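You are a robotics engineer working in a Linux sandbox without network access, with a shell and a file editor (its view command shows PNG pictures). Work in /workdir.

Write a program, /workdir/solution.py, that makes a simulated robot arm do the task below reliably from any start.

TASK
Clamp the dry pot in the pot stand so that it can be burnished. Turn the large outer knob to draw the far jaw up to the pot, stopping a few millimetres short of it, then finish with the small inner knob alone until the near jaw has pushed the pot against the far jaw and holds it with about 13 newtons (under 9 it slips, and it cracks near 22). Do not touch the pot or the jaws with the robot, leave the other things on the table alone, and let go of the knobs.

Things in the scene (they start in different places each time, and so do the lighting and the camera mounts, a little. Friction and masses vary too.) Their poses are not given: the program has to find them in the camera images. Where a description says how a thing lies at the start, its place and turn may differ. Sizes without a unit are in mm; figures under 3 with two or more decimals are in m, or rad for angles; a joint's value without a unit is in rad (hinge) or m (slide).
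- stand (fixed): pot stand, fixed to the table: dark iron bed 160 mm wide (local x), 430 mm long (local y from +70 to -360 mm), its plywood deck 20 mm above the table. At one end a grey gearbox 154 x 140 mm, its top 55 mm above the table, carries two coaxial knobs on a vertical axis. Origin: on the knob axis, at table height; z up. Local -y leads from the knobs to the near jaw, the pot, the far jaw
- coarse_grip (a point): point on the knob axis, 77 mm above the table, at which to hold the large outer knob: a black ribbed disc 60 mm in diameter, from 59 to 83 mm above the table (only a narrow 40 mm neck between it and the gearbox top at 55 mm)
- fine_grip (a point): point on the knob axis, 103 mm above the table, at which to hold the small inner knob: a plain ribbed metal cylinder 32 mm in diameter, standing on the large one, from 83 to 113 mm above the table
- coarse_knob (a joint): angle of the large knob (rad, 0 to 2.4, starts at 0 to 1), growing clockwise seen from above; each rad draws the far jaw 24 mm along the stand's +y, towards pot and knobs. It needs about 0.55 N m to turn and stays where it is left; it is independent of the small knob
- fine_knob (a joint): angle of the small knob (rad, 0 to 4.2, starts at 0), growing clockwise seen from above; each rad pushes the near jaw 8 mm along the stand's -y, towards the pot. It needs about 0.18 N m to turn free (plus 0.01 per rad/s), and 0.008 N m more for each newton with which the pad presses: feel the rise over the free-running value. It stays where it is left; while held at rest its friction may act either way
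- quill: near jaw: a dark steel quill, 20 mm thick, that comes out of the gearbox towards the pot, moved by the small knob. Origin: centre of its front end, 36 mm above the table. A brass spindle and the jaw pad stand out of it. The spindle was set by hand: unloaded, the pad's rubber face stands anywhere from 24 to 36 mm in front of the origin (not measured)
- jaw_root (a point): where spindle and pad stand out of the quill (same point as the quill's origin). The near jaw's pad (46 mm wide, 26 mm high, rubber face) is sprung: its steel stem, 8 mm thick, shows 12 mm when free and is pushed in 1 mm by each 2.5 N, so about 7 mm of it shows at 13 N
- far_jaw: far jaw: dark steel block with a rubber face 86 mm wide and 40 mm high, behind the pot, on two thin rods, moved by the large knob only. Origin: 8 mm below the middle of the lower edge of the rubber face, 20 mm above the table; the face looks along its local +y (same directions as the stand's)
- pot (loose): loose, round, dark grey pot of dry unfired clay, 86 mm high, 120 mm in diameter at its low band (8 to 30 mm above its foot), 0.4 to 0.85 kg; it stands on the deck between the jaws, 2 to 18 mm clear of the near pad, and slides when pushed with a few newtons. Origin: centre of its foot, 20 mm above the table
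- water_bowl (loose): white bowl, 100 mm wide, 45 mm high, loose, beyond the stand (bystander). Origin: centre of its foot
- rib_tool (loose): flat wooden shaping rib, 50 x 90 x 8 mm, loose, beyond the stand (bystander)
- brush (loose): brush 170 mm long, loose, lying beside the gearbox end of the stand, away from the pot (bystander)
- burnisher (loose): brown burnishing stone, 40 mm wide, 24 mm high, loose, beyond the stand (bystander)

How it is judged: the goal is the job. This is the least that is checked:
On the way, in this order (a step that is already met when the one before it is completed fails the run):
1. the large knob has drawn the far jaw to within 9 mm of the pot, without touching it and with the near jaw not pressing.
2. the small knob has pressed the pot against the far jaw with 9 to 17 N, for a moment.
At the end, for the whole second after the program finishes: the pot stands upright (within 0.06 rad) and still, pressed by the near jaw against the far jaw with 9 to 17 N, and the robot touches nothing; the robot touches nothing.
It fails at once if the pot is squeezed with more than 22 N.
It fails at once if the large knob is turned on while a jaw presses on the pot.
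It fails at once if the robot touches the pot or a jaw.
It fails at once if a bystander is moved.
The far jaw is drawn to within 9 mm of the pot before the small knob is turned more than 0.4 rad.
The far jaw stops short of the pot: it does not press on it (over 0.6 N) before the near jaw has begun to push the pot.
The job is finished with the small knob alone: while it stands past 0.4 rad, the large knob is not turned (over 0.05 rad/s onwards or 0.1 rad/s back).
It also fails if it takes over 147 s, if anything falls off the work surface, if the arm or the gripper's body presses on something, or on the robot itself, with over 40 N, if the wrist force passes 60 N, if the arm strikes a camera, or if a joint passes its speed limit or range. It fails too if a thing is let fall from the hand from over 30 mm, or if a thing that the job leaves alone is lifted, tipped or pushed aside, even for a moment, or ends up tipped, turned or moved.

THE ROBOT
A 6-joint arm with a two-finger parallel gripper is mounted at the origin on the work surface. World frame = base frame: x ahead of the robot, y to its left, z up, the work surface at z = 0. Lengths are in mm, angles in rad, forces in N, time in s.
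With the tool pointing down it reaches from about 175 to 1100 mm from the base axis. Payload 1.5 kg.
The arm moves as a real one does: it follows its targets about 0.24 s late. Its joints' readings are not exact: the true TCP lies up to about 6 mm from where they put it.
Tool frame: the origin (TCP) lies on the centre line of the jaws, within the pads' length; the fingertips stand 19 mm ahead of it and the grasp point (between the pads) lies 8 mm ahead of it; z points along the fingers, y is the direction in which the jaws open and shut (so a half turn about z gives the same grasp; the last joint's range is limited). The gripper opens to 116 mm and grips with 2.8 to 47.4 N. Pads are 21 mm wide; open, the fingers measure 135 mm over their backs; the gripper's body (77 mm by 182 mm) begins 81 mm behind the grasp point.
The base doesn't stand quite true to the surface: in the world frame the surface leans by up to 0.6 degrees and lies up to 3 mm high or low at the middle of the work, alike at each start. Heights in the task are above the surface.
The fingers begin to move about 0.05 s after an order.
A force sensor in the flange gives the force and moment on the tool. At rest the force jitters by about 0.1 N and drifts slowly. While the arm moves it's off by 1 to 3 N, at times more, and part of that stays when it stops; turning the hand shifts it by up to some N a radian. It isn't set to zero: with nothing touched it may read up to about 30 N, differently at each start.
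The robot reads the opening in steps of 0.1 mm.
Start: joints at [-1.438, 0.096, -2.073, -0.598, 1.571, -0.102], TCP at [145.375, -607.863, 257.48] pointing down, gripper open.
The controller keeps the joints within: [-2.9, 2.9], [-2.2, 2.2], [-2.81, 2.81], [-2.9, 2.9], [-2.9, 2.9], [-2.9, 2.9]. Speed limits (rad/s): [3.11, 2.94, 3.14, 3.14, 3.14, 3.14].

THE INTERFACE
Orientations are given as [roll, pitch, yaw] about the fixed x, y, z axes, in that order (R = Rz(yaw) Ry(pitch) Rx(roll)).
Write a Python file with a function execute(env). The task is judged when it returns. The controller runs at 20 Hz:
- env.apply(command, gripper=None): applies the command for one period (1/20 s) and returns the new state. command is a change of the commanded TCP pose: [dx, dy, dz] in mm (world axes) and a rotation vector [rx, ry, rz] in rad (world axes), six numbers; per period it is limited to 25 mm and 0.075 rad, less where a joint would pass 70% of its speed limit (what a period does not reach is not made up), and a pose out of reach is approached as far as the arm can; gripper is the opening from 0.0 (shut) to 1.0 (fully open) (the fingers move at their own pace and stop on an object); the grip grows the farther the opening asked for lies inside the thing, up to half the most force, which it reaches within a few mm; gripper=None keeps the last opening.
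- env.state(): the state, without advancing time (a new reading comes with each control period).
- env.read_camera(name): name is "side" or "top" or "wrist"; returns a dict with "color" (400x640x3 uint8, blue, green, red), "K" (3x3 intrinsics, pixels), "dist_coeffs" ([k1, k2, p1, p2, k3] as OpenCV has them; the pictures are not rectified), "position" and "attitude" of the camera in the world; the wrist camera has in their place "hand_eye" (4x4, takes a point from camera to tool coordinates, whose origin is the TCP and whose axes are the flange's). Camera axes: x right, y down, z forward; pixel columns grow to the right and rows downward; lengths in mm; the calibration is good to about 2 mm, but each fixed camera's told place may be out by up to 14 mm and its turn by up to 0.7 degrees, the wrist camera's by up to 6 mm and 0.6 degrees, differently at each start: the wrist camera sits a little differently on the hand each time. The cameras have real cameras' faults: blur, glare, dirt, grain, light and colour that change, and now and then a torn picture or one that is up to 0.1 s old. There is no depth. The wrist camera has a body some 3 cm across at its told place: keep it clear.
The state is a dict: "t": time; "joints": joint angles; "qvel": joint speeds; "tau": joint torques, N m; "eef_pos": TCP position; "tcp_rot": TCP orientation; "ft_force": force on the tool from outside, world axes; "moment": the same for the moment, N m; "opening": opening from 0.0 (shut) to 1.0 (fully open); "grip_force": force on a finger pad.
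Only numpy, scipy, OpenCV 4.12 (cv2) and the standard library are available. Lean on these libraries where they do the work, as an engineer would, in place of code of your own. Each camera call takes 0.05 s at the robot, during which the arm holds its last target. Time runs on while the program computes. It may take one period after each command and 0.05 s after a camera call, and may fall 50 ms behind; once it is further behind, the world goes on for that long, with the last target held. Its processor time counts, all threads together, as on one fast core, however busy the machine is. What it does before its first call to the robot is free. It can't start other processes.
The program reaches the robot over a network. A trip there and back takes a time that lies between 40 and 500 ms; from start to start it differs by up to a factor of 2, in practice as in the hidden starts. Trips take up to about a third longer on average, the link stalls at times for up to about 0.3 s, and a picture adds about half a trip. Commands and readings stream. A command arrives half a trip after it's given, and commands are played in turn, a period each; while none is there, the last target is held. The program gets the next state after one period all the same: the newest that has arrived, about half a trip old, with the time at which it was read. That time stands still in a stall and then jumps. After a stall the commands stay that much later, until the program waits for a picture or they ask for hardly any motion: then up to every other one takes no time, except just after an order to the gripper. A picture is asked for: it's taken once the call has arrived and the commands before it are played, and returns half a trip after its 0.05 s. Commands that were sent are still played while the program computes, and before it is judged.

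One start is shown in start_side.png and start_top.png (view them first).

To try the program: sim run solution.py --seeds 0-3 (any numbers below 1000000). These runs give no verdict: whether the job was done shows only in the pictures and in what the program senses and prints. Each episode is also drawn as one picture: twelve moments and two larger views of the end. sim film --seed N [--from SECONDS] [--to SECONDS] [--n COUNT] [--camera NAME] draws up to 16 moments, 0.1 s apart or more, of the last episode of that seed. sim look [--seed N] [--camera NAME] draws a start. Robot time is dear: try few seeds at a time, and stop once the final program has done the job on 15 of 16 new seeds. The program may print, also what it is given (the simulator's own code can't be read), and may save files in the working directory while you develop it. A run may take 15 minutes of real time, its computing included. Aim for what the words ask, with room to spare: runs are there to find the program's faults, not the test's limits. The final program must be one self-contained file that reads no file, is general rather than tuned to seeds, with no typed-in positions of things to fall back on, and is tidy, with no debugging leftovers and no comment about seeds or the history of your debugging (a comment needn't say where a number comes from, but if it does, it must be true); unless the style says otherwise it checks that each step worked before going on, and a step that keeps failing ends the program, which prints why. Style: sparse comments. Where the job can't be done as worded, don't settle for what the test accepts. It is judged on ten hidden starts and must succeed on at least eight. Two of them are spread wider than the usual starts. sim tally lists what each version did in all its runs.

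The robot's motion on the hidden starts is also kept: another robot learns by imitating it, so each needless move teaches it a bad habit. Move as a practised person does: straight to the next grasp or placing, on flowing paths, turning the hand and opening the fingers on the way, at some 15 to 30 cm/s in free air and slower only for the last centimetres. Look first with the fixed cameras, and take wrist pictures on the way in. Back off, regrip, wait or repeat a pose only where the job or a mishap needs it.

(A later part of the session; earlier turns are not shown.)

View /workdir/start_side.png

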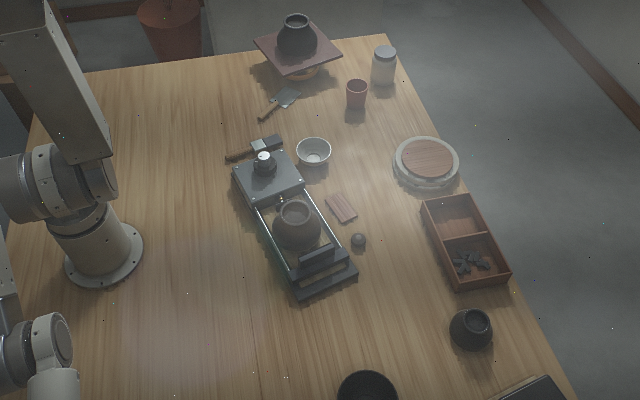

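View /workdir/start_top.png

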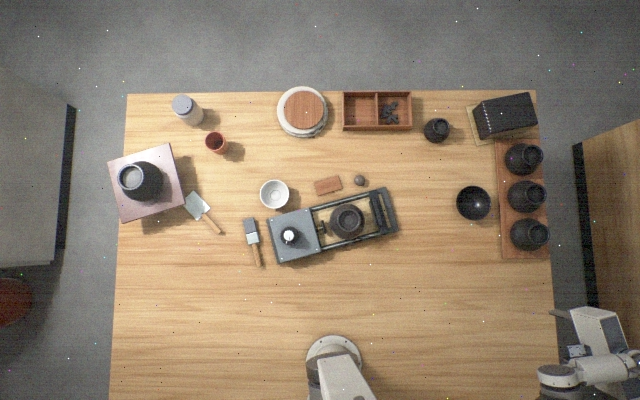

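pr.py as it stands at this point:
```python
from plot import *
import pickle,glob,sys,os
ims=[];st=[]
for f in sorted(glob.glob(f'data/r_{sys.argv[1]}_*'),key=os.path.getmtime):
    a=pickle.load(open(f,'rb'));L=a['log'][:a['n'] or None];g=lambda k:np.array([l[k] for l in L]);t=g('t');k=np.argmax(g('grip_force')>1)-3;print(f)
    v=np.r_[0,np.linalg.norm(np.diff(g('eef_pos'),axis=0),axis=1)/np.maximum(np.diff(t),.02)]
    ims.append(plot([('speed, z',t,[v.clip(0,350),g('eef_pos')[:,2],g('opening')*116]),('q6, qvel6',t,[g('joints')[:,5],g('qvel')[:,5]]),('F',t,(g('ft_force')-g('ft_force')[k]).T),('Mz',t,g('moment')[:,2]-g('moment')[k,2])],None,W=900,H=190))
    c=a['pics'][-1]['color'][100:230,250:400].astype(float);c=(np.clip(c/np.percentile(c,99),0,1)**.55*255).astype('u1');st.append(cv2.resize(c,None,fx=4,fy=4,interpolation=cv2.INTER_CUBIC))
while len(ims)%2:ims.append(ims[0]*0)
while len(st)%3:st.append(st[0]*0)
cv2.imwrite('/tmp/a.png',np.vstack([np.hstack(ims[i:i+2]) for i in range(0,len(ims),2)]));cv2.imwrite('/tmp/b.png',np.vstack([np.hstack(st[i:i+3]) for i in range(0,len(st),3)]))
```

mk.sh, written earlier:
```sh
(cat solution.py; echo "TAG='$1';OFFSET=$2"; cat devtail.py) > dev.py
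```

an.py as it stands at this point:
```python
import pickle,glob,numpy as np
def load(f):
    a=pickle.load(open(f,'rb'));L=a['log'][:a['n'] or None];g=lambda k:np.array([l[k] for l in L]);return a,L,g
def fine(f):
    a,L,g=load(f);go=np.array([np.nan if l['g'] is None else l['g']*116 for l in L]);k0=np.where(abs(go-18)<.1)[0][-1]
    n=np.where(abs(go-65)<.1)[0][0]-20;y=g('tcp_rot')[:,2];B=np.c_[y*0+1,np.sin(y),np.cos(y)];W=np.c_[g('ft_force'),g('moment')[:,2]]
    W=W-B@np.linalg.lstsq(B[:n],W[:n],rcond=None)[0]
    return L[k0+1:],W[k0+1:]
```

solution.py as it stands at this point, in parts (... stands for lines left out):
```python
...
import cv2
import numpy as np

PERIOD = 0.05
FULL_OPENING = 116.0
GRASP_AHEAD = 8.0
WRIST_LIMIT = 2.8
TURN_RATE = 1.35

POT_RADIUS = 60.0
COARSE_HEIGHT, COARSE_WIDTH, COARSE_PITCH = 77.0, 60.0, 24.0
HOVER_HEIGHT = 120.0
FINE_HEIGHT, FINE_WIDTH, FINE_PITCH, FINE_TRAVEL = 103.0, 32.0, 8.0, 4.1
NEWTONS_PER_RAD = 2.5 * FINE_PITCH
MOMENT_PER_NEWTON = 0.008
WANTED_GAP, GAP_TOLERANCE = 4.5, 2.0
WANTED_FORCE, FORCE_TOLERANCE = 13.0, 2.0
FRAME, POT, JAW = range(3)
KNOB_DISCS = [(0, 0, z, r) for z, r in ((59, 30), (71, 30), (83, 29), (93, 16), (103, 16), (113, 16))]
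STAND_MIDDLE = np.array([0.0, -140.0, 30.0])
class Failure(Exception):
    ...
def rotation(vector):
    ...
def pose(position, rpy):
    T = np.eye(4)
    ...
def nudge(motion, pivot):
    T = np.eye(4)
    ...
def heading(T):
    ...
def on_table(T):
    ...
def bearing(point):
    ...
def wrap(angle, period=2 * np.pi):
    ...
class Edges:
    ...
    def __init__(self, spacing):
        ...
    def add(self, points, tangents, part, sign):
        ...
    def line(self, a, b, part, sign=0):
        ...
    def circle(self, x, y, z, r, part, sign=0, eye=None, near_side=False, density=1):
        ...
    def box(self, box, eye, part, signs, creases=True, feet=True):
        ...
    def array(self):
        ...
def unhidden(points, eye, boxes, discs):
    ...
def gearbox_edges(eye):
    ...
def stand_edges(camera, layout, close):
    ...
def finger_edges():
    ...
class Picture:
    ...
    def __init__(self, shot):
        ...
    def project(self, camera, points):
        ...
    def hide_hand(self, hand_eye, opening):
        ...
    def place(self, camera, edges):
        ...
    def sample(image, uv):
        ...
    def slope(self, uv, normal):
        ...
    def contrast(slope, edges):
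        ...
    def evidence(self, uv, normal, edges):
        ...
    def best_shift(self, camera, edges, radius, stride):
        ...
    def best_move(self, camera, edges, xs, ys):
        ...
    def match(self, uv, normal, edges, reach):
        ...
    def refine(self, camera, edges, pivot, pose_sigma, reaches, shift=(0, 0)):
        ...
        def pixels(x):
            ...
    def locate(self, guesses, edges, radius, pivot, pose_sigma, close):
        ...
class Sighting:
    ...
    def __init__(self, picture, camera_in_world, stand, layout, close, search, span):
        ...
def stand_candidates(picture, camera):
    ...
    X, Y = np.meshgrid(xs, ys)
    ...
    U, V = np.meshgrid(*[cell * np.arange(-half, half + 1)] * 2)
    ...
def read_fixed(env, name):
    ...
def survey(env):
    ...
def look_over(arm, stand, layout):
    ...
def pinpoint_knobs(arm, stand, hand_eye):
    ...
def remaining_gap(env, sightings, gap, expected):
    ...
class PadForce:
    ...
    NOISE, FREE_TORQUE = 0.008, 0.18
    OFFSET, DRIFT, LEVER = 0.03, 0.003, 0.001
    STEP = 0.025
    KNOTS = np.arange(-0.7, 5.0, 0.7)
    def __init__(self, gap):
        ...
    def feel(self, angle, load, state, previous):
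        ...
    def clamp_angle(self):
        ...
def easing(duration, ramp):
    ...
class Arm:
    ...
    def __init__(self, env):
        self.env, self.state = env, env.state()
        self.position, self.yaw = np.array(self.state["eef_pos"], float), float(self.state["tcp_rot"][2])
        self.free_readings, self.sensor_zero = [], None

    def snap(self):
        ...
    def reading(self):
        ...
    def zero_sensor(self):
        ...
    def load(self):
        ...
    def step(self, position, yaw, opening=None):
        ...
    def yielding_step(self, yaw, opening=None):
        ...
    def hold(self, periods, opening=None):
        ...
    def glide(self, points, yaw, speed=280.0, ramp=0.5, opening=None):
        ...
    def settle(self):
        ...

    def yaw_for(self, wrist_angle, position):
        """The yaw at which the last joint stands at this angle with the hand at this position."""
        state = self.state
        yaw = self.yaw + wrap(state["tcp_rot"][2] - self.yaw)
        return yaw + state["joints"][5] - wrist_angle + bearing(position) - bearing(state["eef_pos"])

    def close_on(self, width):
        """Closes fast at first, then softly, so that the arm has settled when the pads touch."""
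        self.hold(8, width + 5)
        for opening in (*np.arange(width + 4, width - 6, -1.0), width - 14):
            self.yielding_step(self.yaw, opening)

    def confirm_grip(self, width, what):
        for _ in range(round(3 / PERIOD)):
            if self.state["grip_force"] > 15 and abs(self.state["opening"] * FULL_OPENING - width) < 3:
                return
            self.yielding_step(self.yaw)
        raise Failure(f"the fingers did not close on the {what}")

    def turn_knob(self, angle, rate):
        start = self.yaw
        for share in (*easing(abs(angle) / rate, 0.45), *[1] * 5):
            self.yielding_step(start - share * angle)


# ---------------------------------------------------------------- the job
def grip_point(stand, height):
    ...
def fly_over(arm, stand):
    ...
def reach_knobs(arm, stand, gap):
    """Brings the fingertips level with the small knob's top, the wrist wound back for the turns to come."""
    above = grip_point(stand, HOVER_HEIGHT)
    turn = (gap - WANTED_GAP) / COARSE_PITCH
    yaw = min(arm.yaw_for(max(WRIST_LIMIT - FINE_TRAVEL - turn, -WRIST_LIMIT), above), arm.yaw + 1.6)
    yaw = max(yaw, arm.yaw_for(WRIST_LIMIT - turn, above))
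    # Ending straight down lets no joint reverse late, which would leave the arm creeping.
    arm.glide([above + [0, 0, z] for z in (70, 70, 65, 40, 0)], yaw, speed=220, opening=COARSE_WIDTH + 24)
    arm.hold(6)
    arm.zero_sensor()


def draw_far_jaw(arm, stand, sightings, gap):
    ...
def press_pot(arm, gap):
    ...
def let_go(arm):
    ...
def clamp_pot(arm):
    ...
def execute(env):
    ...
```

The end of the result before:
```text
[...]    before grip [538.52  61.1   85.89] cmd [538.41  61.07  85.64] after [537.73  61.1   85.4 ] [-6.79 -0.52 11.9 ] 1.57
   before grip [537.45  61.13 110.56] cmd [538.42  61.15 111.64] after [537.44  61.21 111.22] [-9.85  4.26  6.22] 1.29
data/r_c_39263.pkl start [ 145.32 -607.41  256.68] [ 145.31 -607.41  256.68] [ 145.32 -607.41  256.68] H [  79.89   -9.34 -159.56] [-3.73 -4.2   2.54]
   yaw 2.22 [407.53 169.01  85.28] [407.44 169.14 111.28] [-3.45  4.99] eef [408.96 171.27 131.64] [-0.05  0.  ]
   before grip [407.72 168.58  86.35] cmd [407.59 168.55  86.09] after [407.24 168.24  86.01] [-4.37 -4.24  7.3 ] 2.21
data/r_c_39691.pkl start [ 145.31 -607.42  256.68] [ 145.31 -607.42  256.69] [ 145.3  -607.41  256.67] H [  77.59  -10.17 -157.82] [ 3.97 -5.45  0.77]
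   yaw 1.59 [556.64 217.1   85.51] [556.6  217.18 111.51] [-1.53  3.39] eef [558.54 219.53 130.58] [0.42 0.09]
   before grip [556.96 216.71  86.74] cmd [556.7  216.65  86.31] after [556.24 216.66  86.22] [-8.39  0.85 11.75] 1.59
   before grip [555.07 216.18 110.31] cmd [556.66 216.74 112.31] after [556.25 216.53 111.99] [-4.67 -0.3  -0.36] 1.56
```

```bash
cd /workdir; python3 - <<'E'
s=open('solution.py').read()
def R(a,b):
    global s
    assert s.count(a)==1,a
    s=s.replace(a,b)
def B(a,z,b):
    global s
    i=s.index(a);j=s.index(z,i);s=s[:i]+b+s[j:]
R("TURN_RATE = 1.35\n","TURN_RATE = 1.35\nSTART_SAG = np.array([0.06, -0.45, 0.8])  # at the start, the commanded TCP less the TCP read\n")
R('np.array(self.state["eef_pos"], float), float(','self.state["eef_pos"] + START_SAG, float(')
B('    """Brings the fingertips level',"    # Ending straight",'''    """Brings the fingertips level with the small knob's top."""
    above = grip_point(stand, HOVER_HEIGHT)
    # The arm is stiffest along its reach. A turn centred on that line loads it least if the grip is off-centre.
    centre = arm.yaw + wrap(bearing(above) - arm.yaw)
    yaw = centre + (gap - WANTED_GAP) / COARSE_PITCH / 2
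''')
open('solution.py','w').write(s)
E
sh mk.sh s '(0,0)' 0; cat >> dev.py <<'E'
def _c(self,width):
    self.hold(8,width+5)
    for o in np.arange(width+4,width,-1.):self.hold(1,o)
    for d in (0,.5,1,1.5,2,2.5,3,4):
        self.hold(6,width-d);self.env.read_camera('top');st=self.env.state();print(width,d,round(st['opening']*116,2),round(st['grip_force'],1))
Arm.close_on=_c
E
sim run dev.py --seeds 22 | grep -v drawn;python3 pr.py s
```

View /tmp/a.png

```text
seed 22: ran (44.07 s, 0.34 s of it while the program computed)
  peaks (forces smoothed over 0.04 s; joint_speed as a share of its limit): {'wrist_N': 23.32, 'joint_speed': 0.52}
  printed:
       locate 0.83  sight False [475.83 -26.91 107.25] 0.074 [  -0.32 -191.69 -299.14] [0.84 0.64 0.72]
       locate 0.82  sight False [473.06 -21.11 111.65] 0.08 [  -0.19 -190.9  -298.68] [0.83 0.76 0.74]
       locate 0.99   locate 0.78  sight True [484.99 -21.68 105.77] 0.076 [  -1.63 -193.03 -299.31] [0.79 0.51 0.43]
    gap between far jaw and pot, by camera: [47.4 47.8 46.3]
       locate 0.63  pin [482.9  -22.52 103.7 ] [-5.4   2.58] qvel [-8.67 -1.49  0.3   0.25  1.88 -1.72] 0.85
    60.0 0 60.07 2.6
    60.0 0.5 59.84 12.7
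    60.0 1 59.73 23.7
    60.0 1.5 59.73 23.7
    60.0 2 59.73 23.7
    60.0 2.5 59.73 23.7
    60.0 3 59.73 23.7
    60.0 4 59.73 23.7
    32.0 0 32.14 6.4
    32.0 0.5 31.8 13.4
    32.0 1 31.69 23.6
    32.0 1.5 31.69 23.6
    32.0 2 31.69 23.6
    32.0 2.5 31.69 23.6
    32.0 3 31.69 23.6
    32.0 4 31.69 23.6
       locate 0.85  sight False [473.11 -19.72 109.84] 0.078 [   0.46 -192.45 -256.45] [0.85 0.64 0.72]
    gap after the large knob: 4.9 mm
    small knob turned 2.04 rad, pad force 13.0 +- 0.4 N
    done at 40.0667
    data/r_s_36165.pkl
1 run
data/r_s_36165.pkl
```

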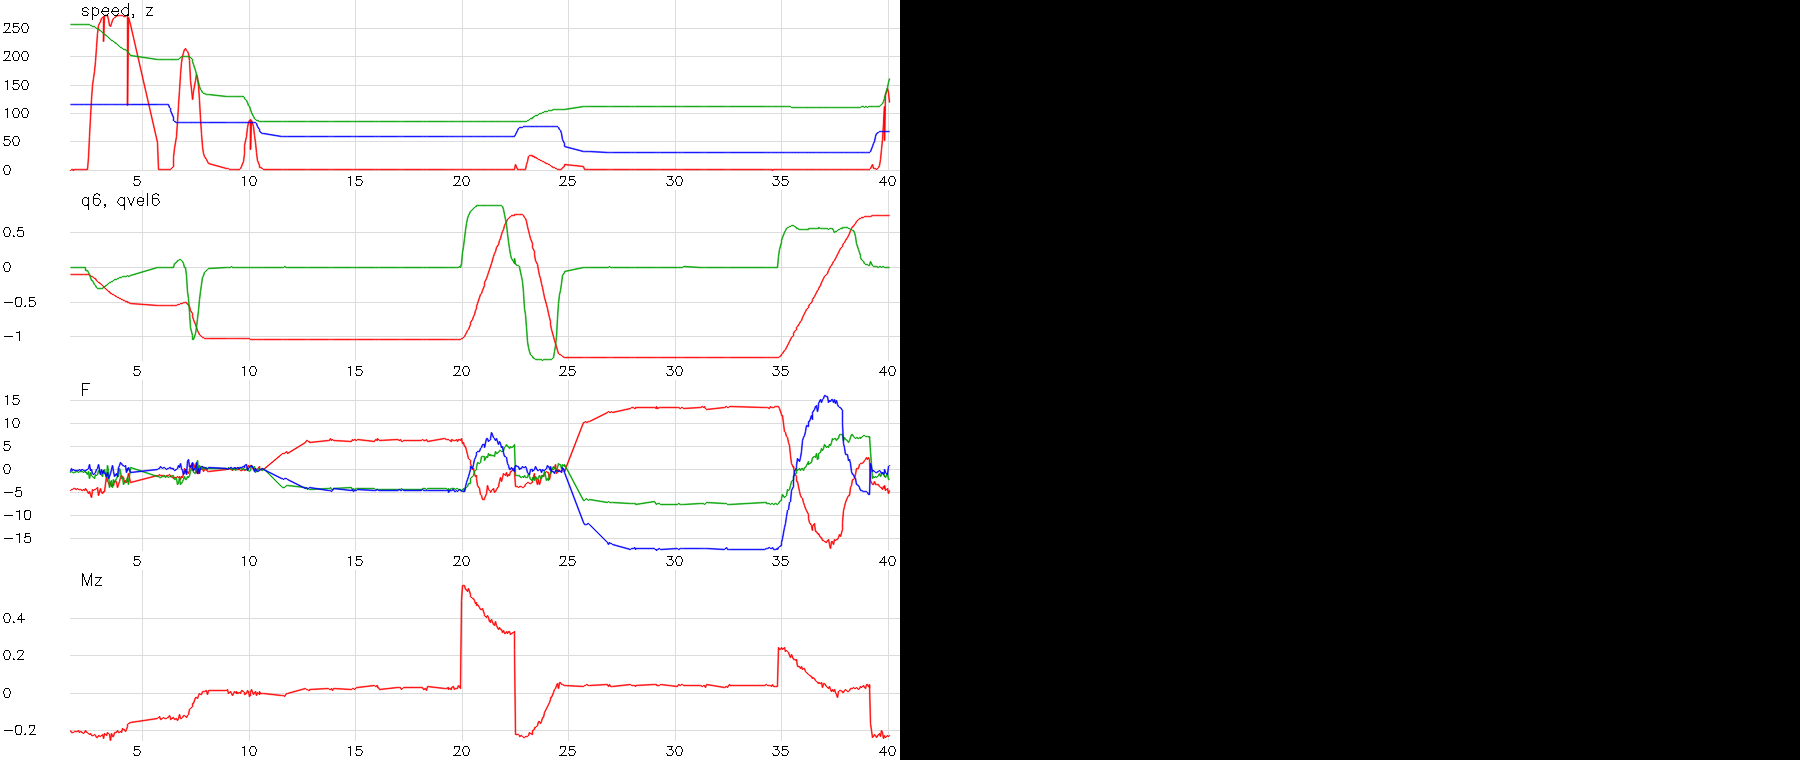

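```bash
cd /workdir; python3 - <<'E'
s=open('solution.py').read()
def R(a,b):
    global s
    assert s.count(a)==1,a
    s=s.replace(a,b)
def B(a,z,b):
    global s
    i=s.index(a);j=s.index(z,i);s=s[:i]+b+s[j:]
B("    def close_on(","    def turn_knob",'''    def close_on(self, width):
        """Closes fast, then softly, to a moderate grip whose pads slip before the wrist is overloaded."""
        self.hold(8, width + 5)
        for opening in np.linspace(width + 4, width - 0.8, 7):
            self.yielding_step(self.yaw, opening)

    def confirm_grip(self, width, what):
        for firmer in (None, width - 4):
            for _ in range(round(1.5 / PERIOD)):
                if self.state["grip_force"] > 15 and abs(self.state["opening"] * FULL_OPENING - width) < 3:
                    return
                self.yielding_step(self.yaw, firmer)
        raise Failure(f"the fingers did not close on the {what}")

''')
open('solution.py','w').write(s)
s=open('an.py').read()
s=s.replace("k0=np.where(abs(go-18)<.1)[0][-1]","k0=np.where((abs(go-18)<.1)|(abs(go-31.2)<.01))[0][-1]")
open('an.py','w').write(s)
E
sh mk.sh d '(0,0)' 0; (sim run dev.py --seeds 14;sim run dev.py --seeds 17-21) | grep -v drawn; python3 pr.py d; OMP_NUM_THREADS=1 python3 off4.py r_d
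```

View /tmp/a.png

View /tmp/b.png

```text
seed 14: ran (27.09 s, 0.34 s of it while the program computed)
  peaks (forces smoothed over 0.04 s; joint_speed as a share of its limit): {'wrist_N': 25.38, 'joint_speed': 0.48}
  printed:
       locate 0.77  sight False [401.06 177.86 113.95] 0.612 [   1.18 -191.09 -285.18] [0.76 0.63 0.82]
       locate 0.72  sight False [401.56 166.05  93.41] 0.618 [   1.06 -192.61 -286.23] [0.72 0.72 0.88]
       locate 0.86   locate 0.7  sight True [409.14 170.75 105.73] 0.607 [   1.08 -194.28 -287.68] [0.7  0.64 0.68]
    gap between far jaw and pot, by camera: [34.1 33.6 33.4]
       locate 0.77  pin [406.78 169.65 105.15] [-0.43  1.5 ] qvel [-2.11 -0.43  1.71 -2.47 -0.58 -1.1 ] 1.0
       locate 0.73  sight False [401.62 166.07  93.6 ] 0.618 [   0.79 -192.88 -273.86] [0.68 0.63 0.47]
       locate 0.62  sight False [401.15 177.87 113.3 ] 0.61 [   1.15 -191.92 -257.19] [0.6  0.58 0.64]
    gap after the large knob: 5.1 mm
    small knob turned 2.50 rad, pad force 12.9 +- 0.4 N
    done at 22.8583
    data/r_d_39263.pkl
1 run
seed 17: ran (27.39 s, 0.36 s of it while the program computed)
  peaks (forces smoothed over 0.04 s; joint_speed as a share of its limit): {'wrist_N': 22.82, 'joint_speed': 0.5}
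  printed:
       locate 0.88  sight False [551.2   12.14 101.02] -0.042 [  -2.59 -193.14 -284.79] [0.85 0.68 0.82]
       locate 0.89  sight False [558.23  -0.99 101.39] -0.04 [  -3.05 -193.78 -287.29] [0.89 0.72 0.71]
       locate 0.99   locate 0.73  sight True [571.52   1.97 105.75] -0.043 [  -2.71 -194.75 -287.2 ] [0.8  0.56 0.67]
    gap between far jaw and pot, by camera: [31.6 33.5 32.5]
       locate 0.7  pin [569.25   1.53 105.59] [-3.67  5.54] qvel [-0.65  3.41  0.35  1.88  0.42 -1.36] 0.59
       locate 0.89  sight False [558.11  -0.99 101.6 ] -0.041 [  -2.55 -194.63 -259.23] [0.89 0.62 0.61]
    gap after the large knob: 4.4 mm
    small knob turned 2.59 rad, pad force 13.0 +- 0.4 N
    done at 23.1917
    data/r_d_39598.pkl
seed 18: ran (28.52 s, 0.35 s of it while the program computed)
  peaks (forces smoothed over 0.04 s; joint_speed as a share of its limit): {'wrist_N': 30.22, 'joint_speed': 0.49}
  printed:
       locate 0.79  sight False [542.56 165.75  97.27] -0.306 [   2.5  -191.18 -279.78] [0.79 0.71 0.74]
       locate 0.8  sight False [537.36 177.66 108.5 ] -0.305 [   4.66 -193.16 -282.25] [0.8  0.71 0.73]
       locate 0.95   locate 0.76  sight True [545.56 164.8  106.32] -0.306 [   3.7  -193.68 -281.65] [0.77 0.58 0.57]
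    gap between far jaw and pot, by camera: [28.6 29.1 28. ]
       locate 0.81  pin [541.4  161.68 104.19] [1.28 4.38] qvel [-8.45  0.17 -1.3   0.68  0.3   1.86] 0.8
       locate 0.79  sight False [537.45 177.36 108.91] -0.303 [   3.95 -194.32 -258.39] [0.8  0.51 0.65]
    gap after the large knob: 4.6 mm
    small knob turned 3.06 rad, pad force 13.2 +- 0.5 N
    done at 24.35
    data/r_d_38550.pkl
seed 19: ran (25.76 s, 0.45 s of it while the program computed)
  peaks (forces smoothed over 0.04 s; joint_speed as a share of its limit): {'wrist_N': 34.93, 'joint_speed': 0.5}
  printed:
       locate 0.29  sight False [ 543.38 -351.14  105.15] -3.121 [  -8.5  -201.69 -277.75] [0.28 0.23 0.24]
       locate 0.89  sight False [534.4  173.81  98.83] 0.016 [  -2.35 -191.83 -281.04] [0.9  0.64 0.71]
       locate 0.88  sight False [531.03 165.82 101.87] 0.009 [  -1.99 -193.92 -282.8 ] [0.87 0.72 0.8 ]
       locate 0.98   locate 0.79  sight True [531.38 165.05 106.1 ] 0.002 [  -1.77 -193.05 -282.31] [0.81 0.59 0.66]
    gap between far jaw and pot, by camera: [29.2 28.9 29.3]
       locate 0.79  pin [527.31 162.87 103.99] [-1.91  0.2 ] qvel [-8.75  0.37 -0.19 -2.84 -1.31  0.99] 0.82
       locate 0.88  sight False [531.2  165.76 101.89] 0.009 [  -2.33 -194.83 -258.34] [0.89 0.62 0.78]
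    gap after the large knob: 4.6 mm
    small knob turned 2.53 rad, pad force 13.0 +- 0.5 N
    done at 21.9917
    data/r_d_40018.pkl
seed 20: ran (28.16 s, 0.33 s of it while the program computed)
  peaks (forces smoothed over 0.04 s; joint_speed as a share of its limit): {'wrist_N': 22.2, 'joint_speed': 0.47}
  printed:
       locate 0.87  sight False [461.7   42.81 115.62] -0.002 [  -0.03 -194.24 -284.54] [0.84 0.71 0.78]
       locate 0.92  sight False [467.68  50.96  92.98] 0.002 [  -0.77 -195.5  -287.36] [0.92 0.79 0.85]
       locate 0.99   locate 0.87  sight True [470.65  55.73 106.45] -0.002 [  -1.12 -195.67 -287.36] [0.88 0.53 0.48]
    gap between far jaw and pot, by camera: [30.3 31.9 31.7]
       locate 0.72  pin [466.93  54.82 105.47] [-3.48  3.79] qvel [-2.59  1.12  1.31 -1.99  0.76 -0.72] 0.68
       locate 0.92  sight False [467.88  50.79  93.34] 0.002 [  -0.85 -196.19 -260.45] [0.92 0.71 0.77]
    gap after the large knob: 4.6 mm
    small knob turned 3.32 rad, pad force 12.9 +- 0.4 N
    done at 23.525
    data/r_d_39533.pkl
seed 21: ran (28.94 s, 0.35 s of it while the program computed)
  peaks (forces smoothed over 0.04 s; joint_speed as a share of its limit): {'wrist_N': 26.09, 'joint_speed': 0.49}
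  printed:
       locate 0.87  sight False [529.92  66.03 116.14] -0.137 [   0.73 -190.91 -287.7 ] [0.86 0.74 0.85]
       locate 0.89  sight False [510.6   55.78  89.14] -0.136 [   1.44 -191.98 -290.38] [0.86 0.77 0.88]
       locate 0.99   locate 0.76  sight True [524.51  57.09 105.23] -0.134 [   0.19 -192.85 -290.22] [0.75 0.49 0.41]
    gap between far jaw and pot, by camera: [36.8 38.4 37.4]
       locate 0.74  pin [521.72  55.27 104.4 ] [-3.39  6.25] qvel [-5.06  1.93 -0.68 -1.31  0.45  0.42] 0.79
       locate 0.88  sight False [510.88  54.86  90.55] -0.137 [   0.96 -193.01 -257.62] [0.86 0.58 0.71]
    gap after the large knob: 4.6 mm
    small knob turned 2.93 rad, pad force 12.9 +- 0.5 N
    done at 24.5667
    data/r_d_39423.pkl
5 run
data/r_d_39263.pkl
data/r_d_38550.pkl
data/r_d_39598.pkl
data/r_d_40018.pkl
data/r_d_39533.pkl
data/r_d_39423.pkl
data/r_d_39263.pkl est 12.7 +- 0.3 pot moved 4.8 final gap -0.2 [0.71 0.57 0.59]
data/r_d_38550.pkl est 13.2 +- 0.5 pot moved 3.8 final gap 1.1 [0.79 0.58 0.56]
data/r_d_39598.pkl est 13.0 +- 0.3 pot moved 4.5 final gap 0.9 [0.74 0.54 0.42]
data/r_d_40018.pkl est 12.9 +- 0.5 pot moved 4.9 final gap 0.4 [0.84 0.59 0.46]
data/r_d_39533.pkl est 12.8 +- 0.4 pot moved 5.1 final gap 0.6 [0.88 0.54 0.38]
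data/r_d_39423.pkl est 12.8 +- 0.5 pot moved 4.5 final gap 1.0 [0.75 0.46 0.43]
```

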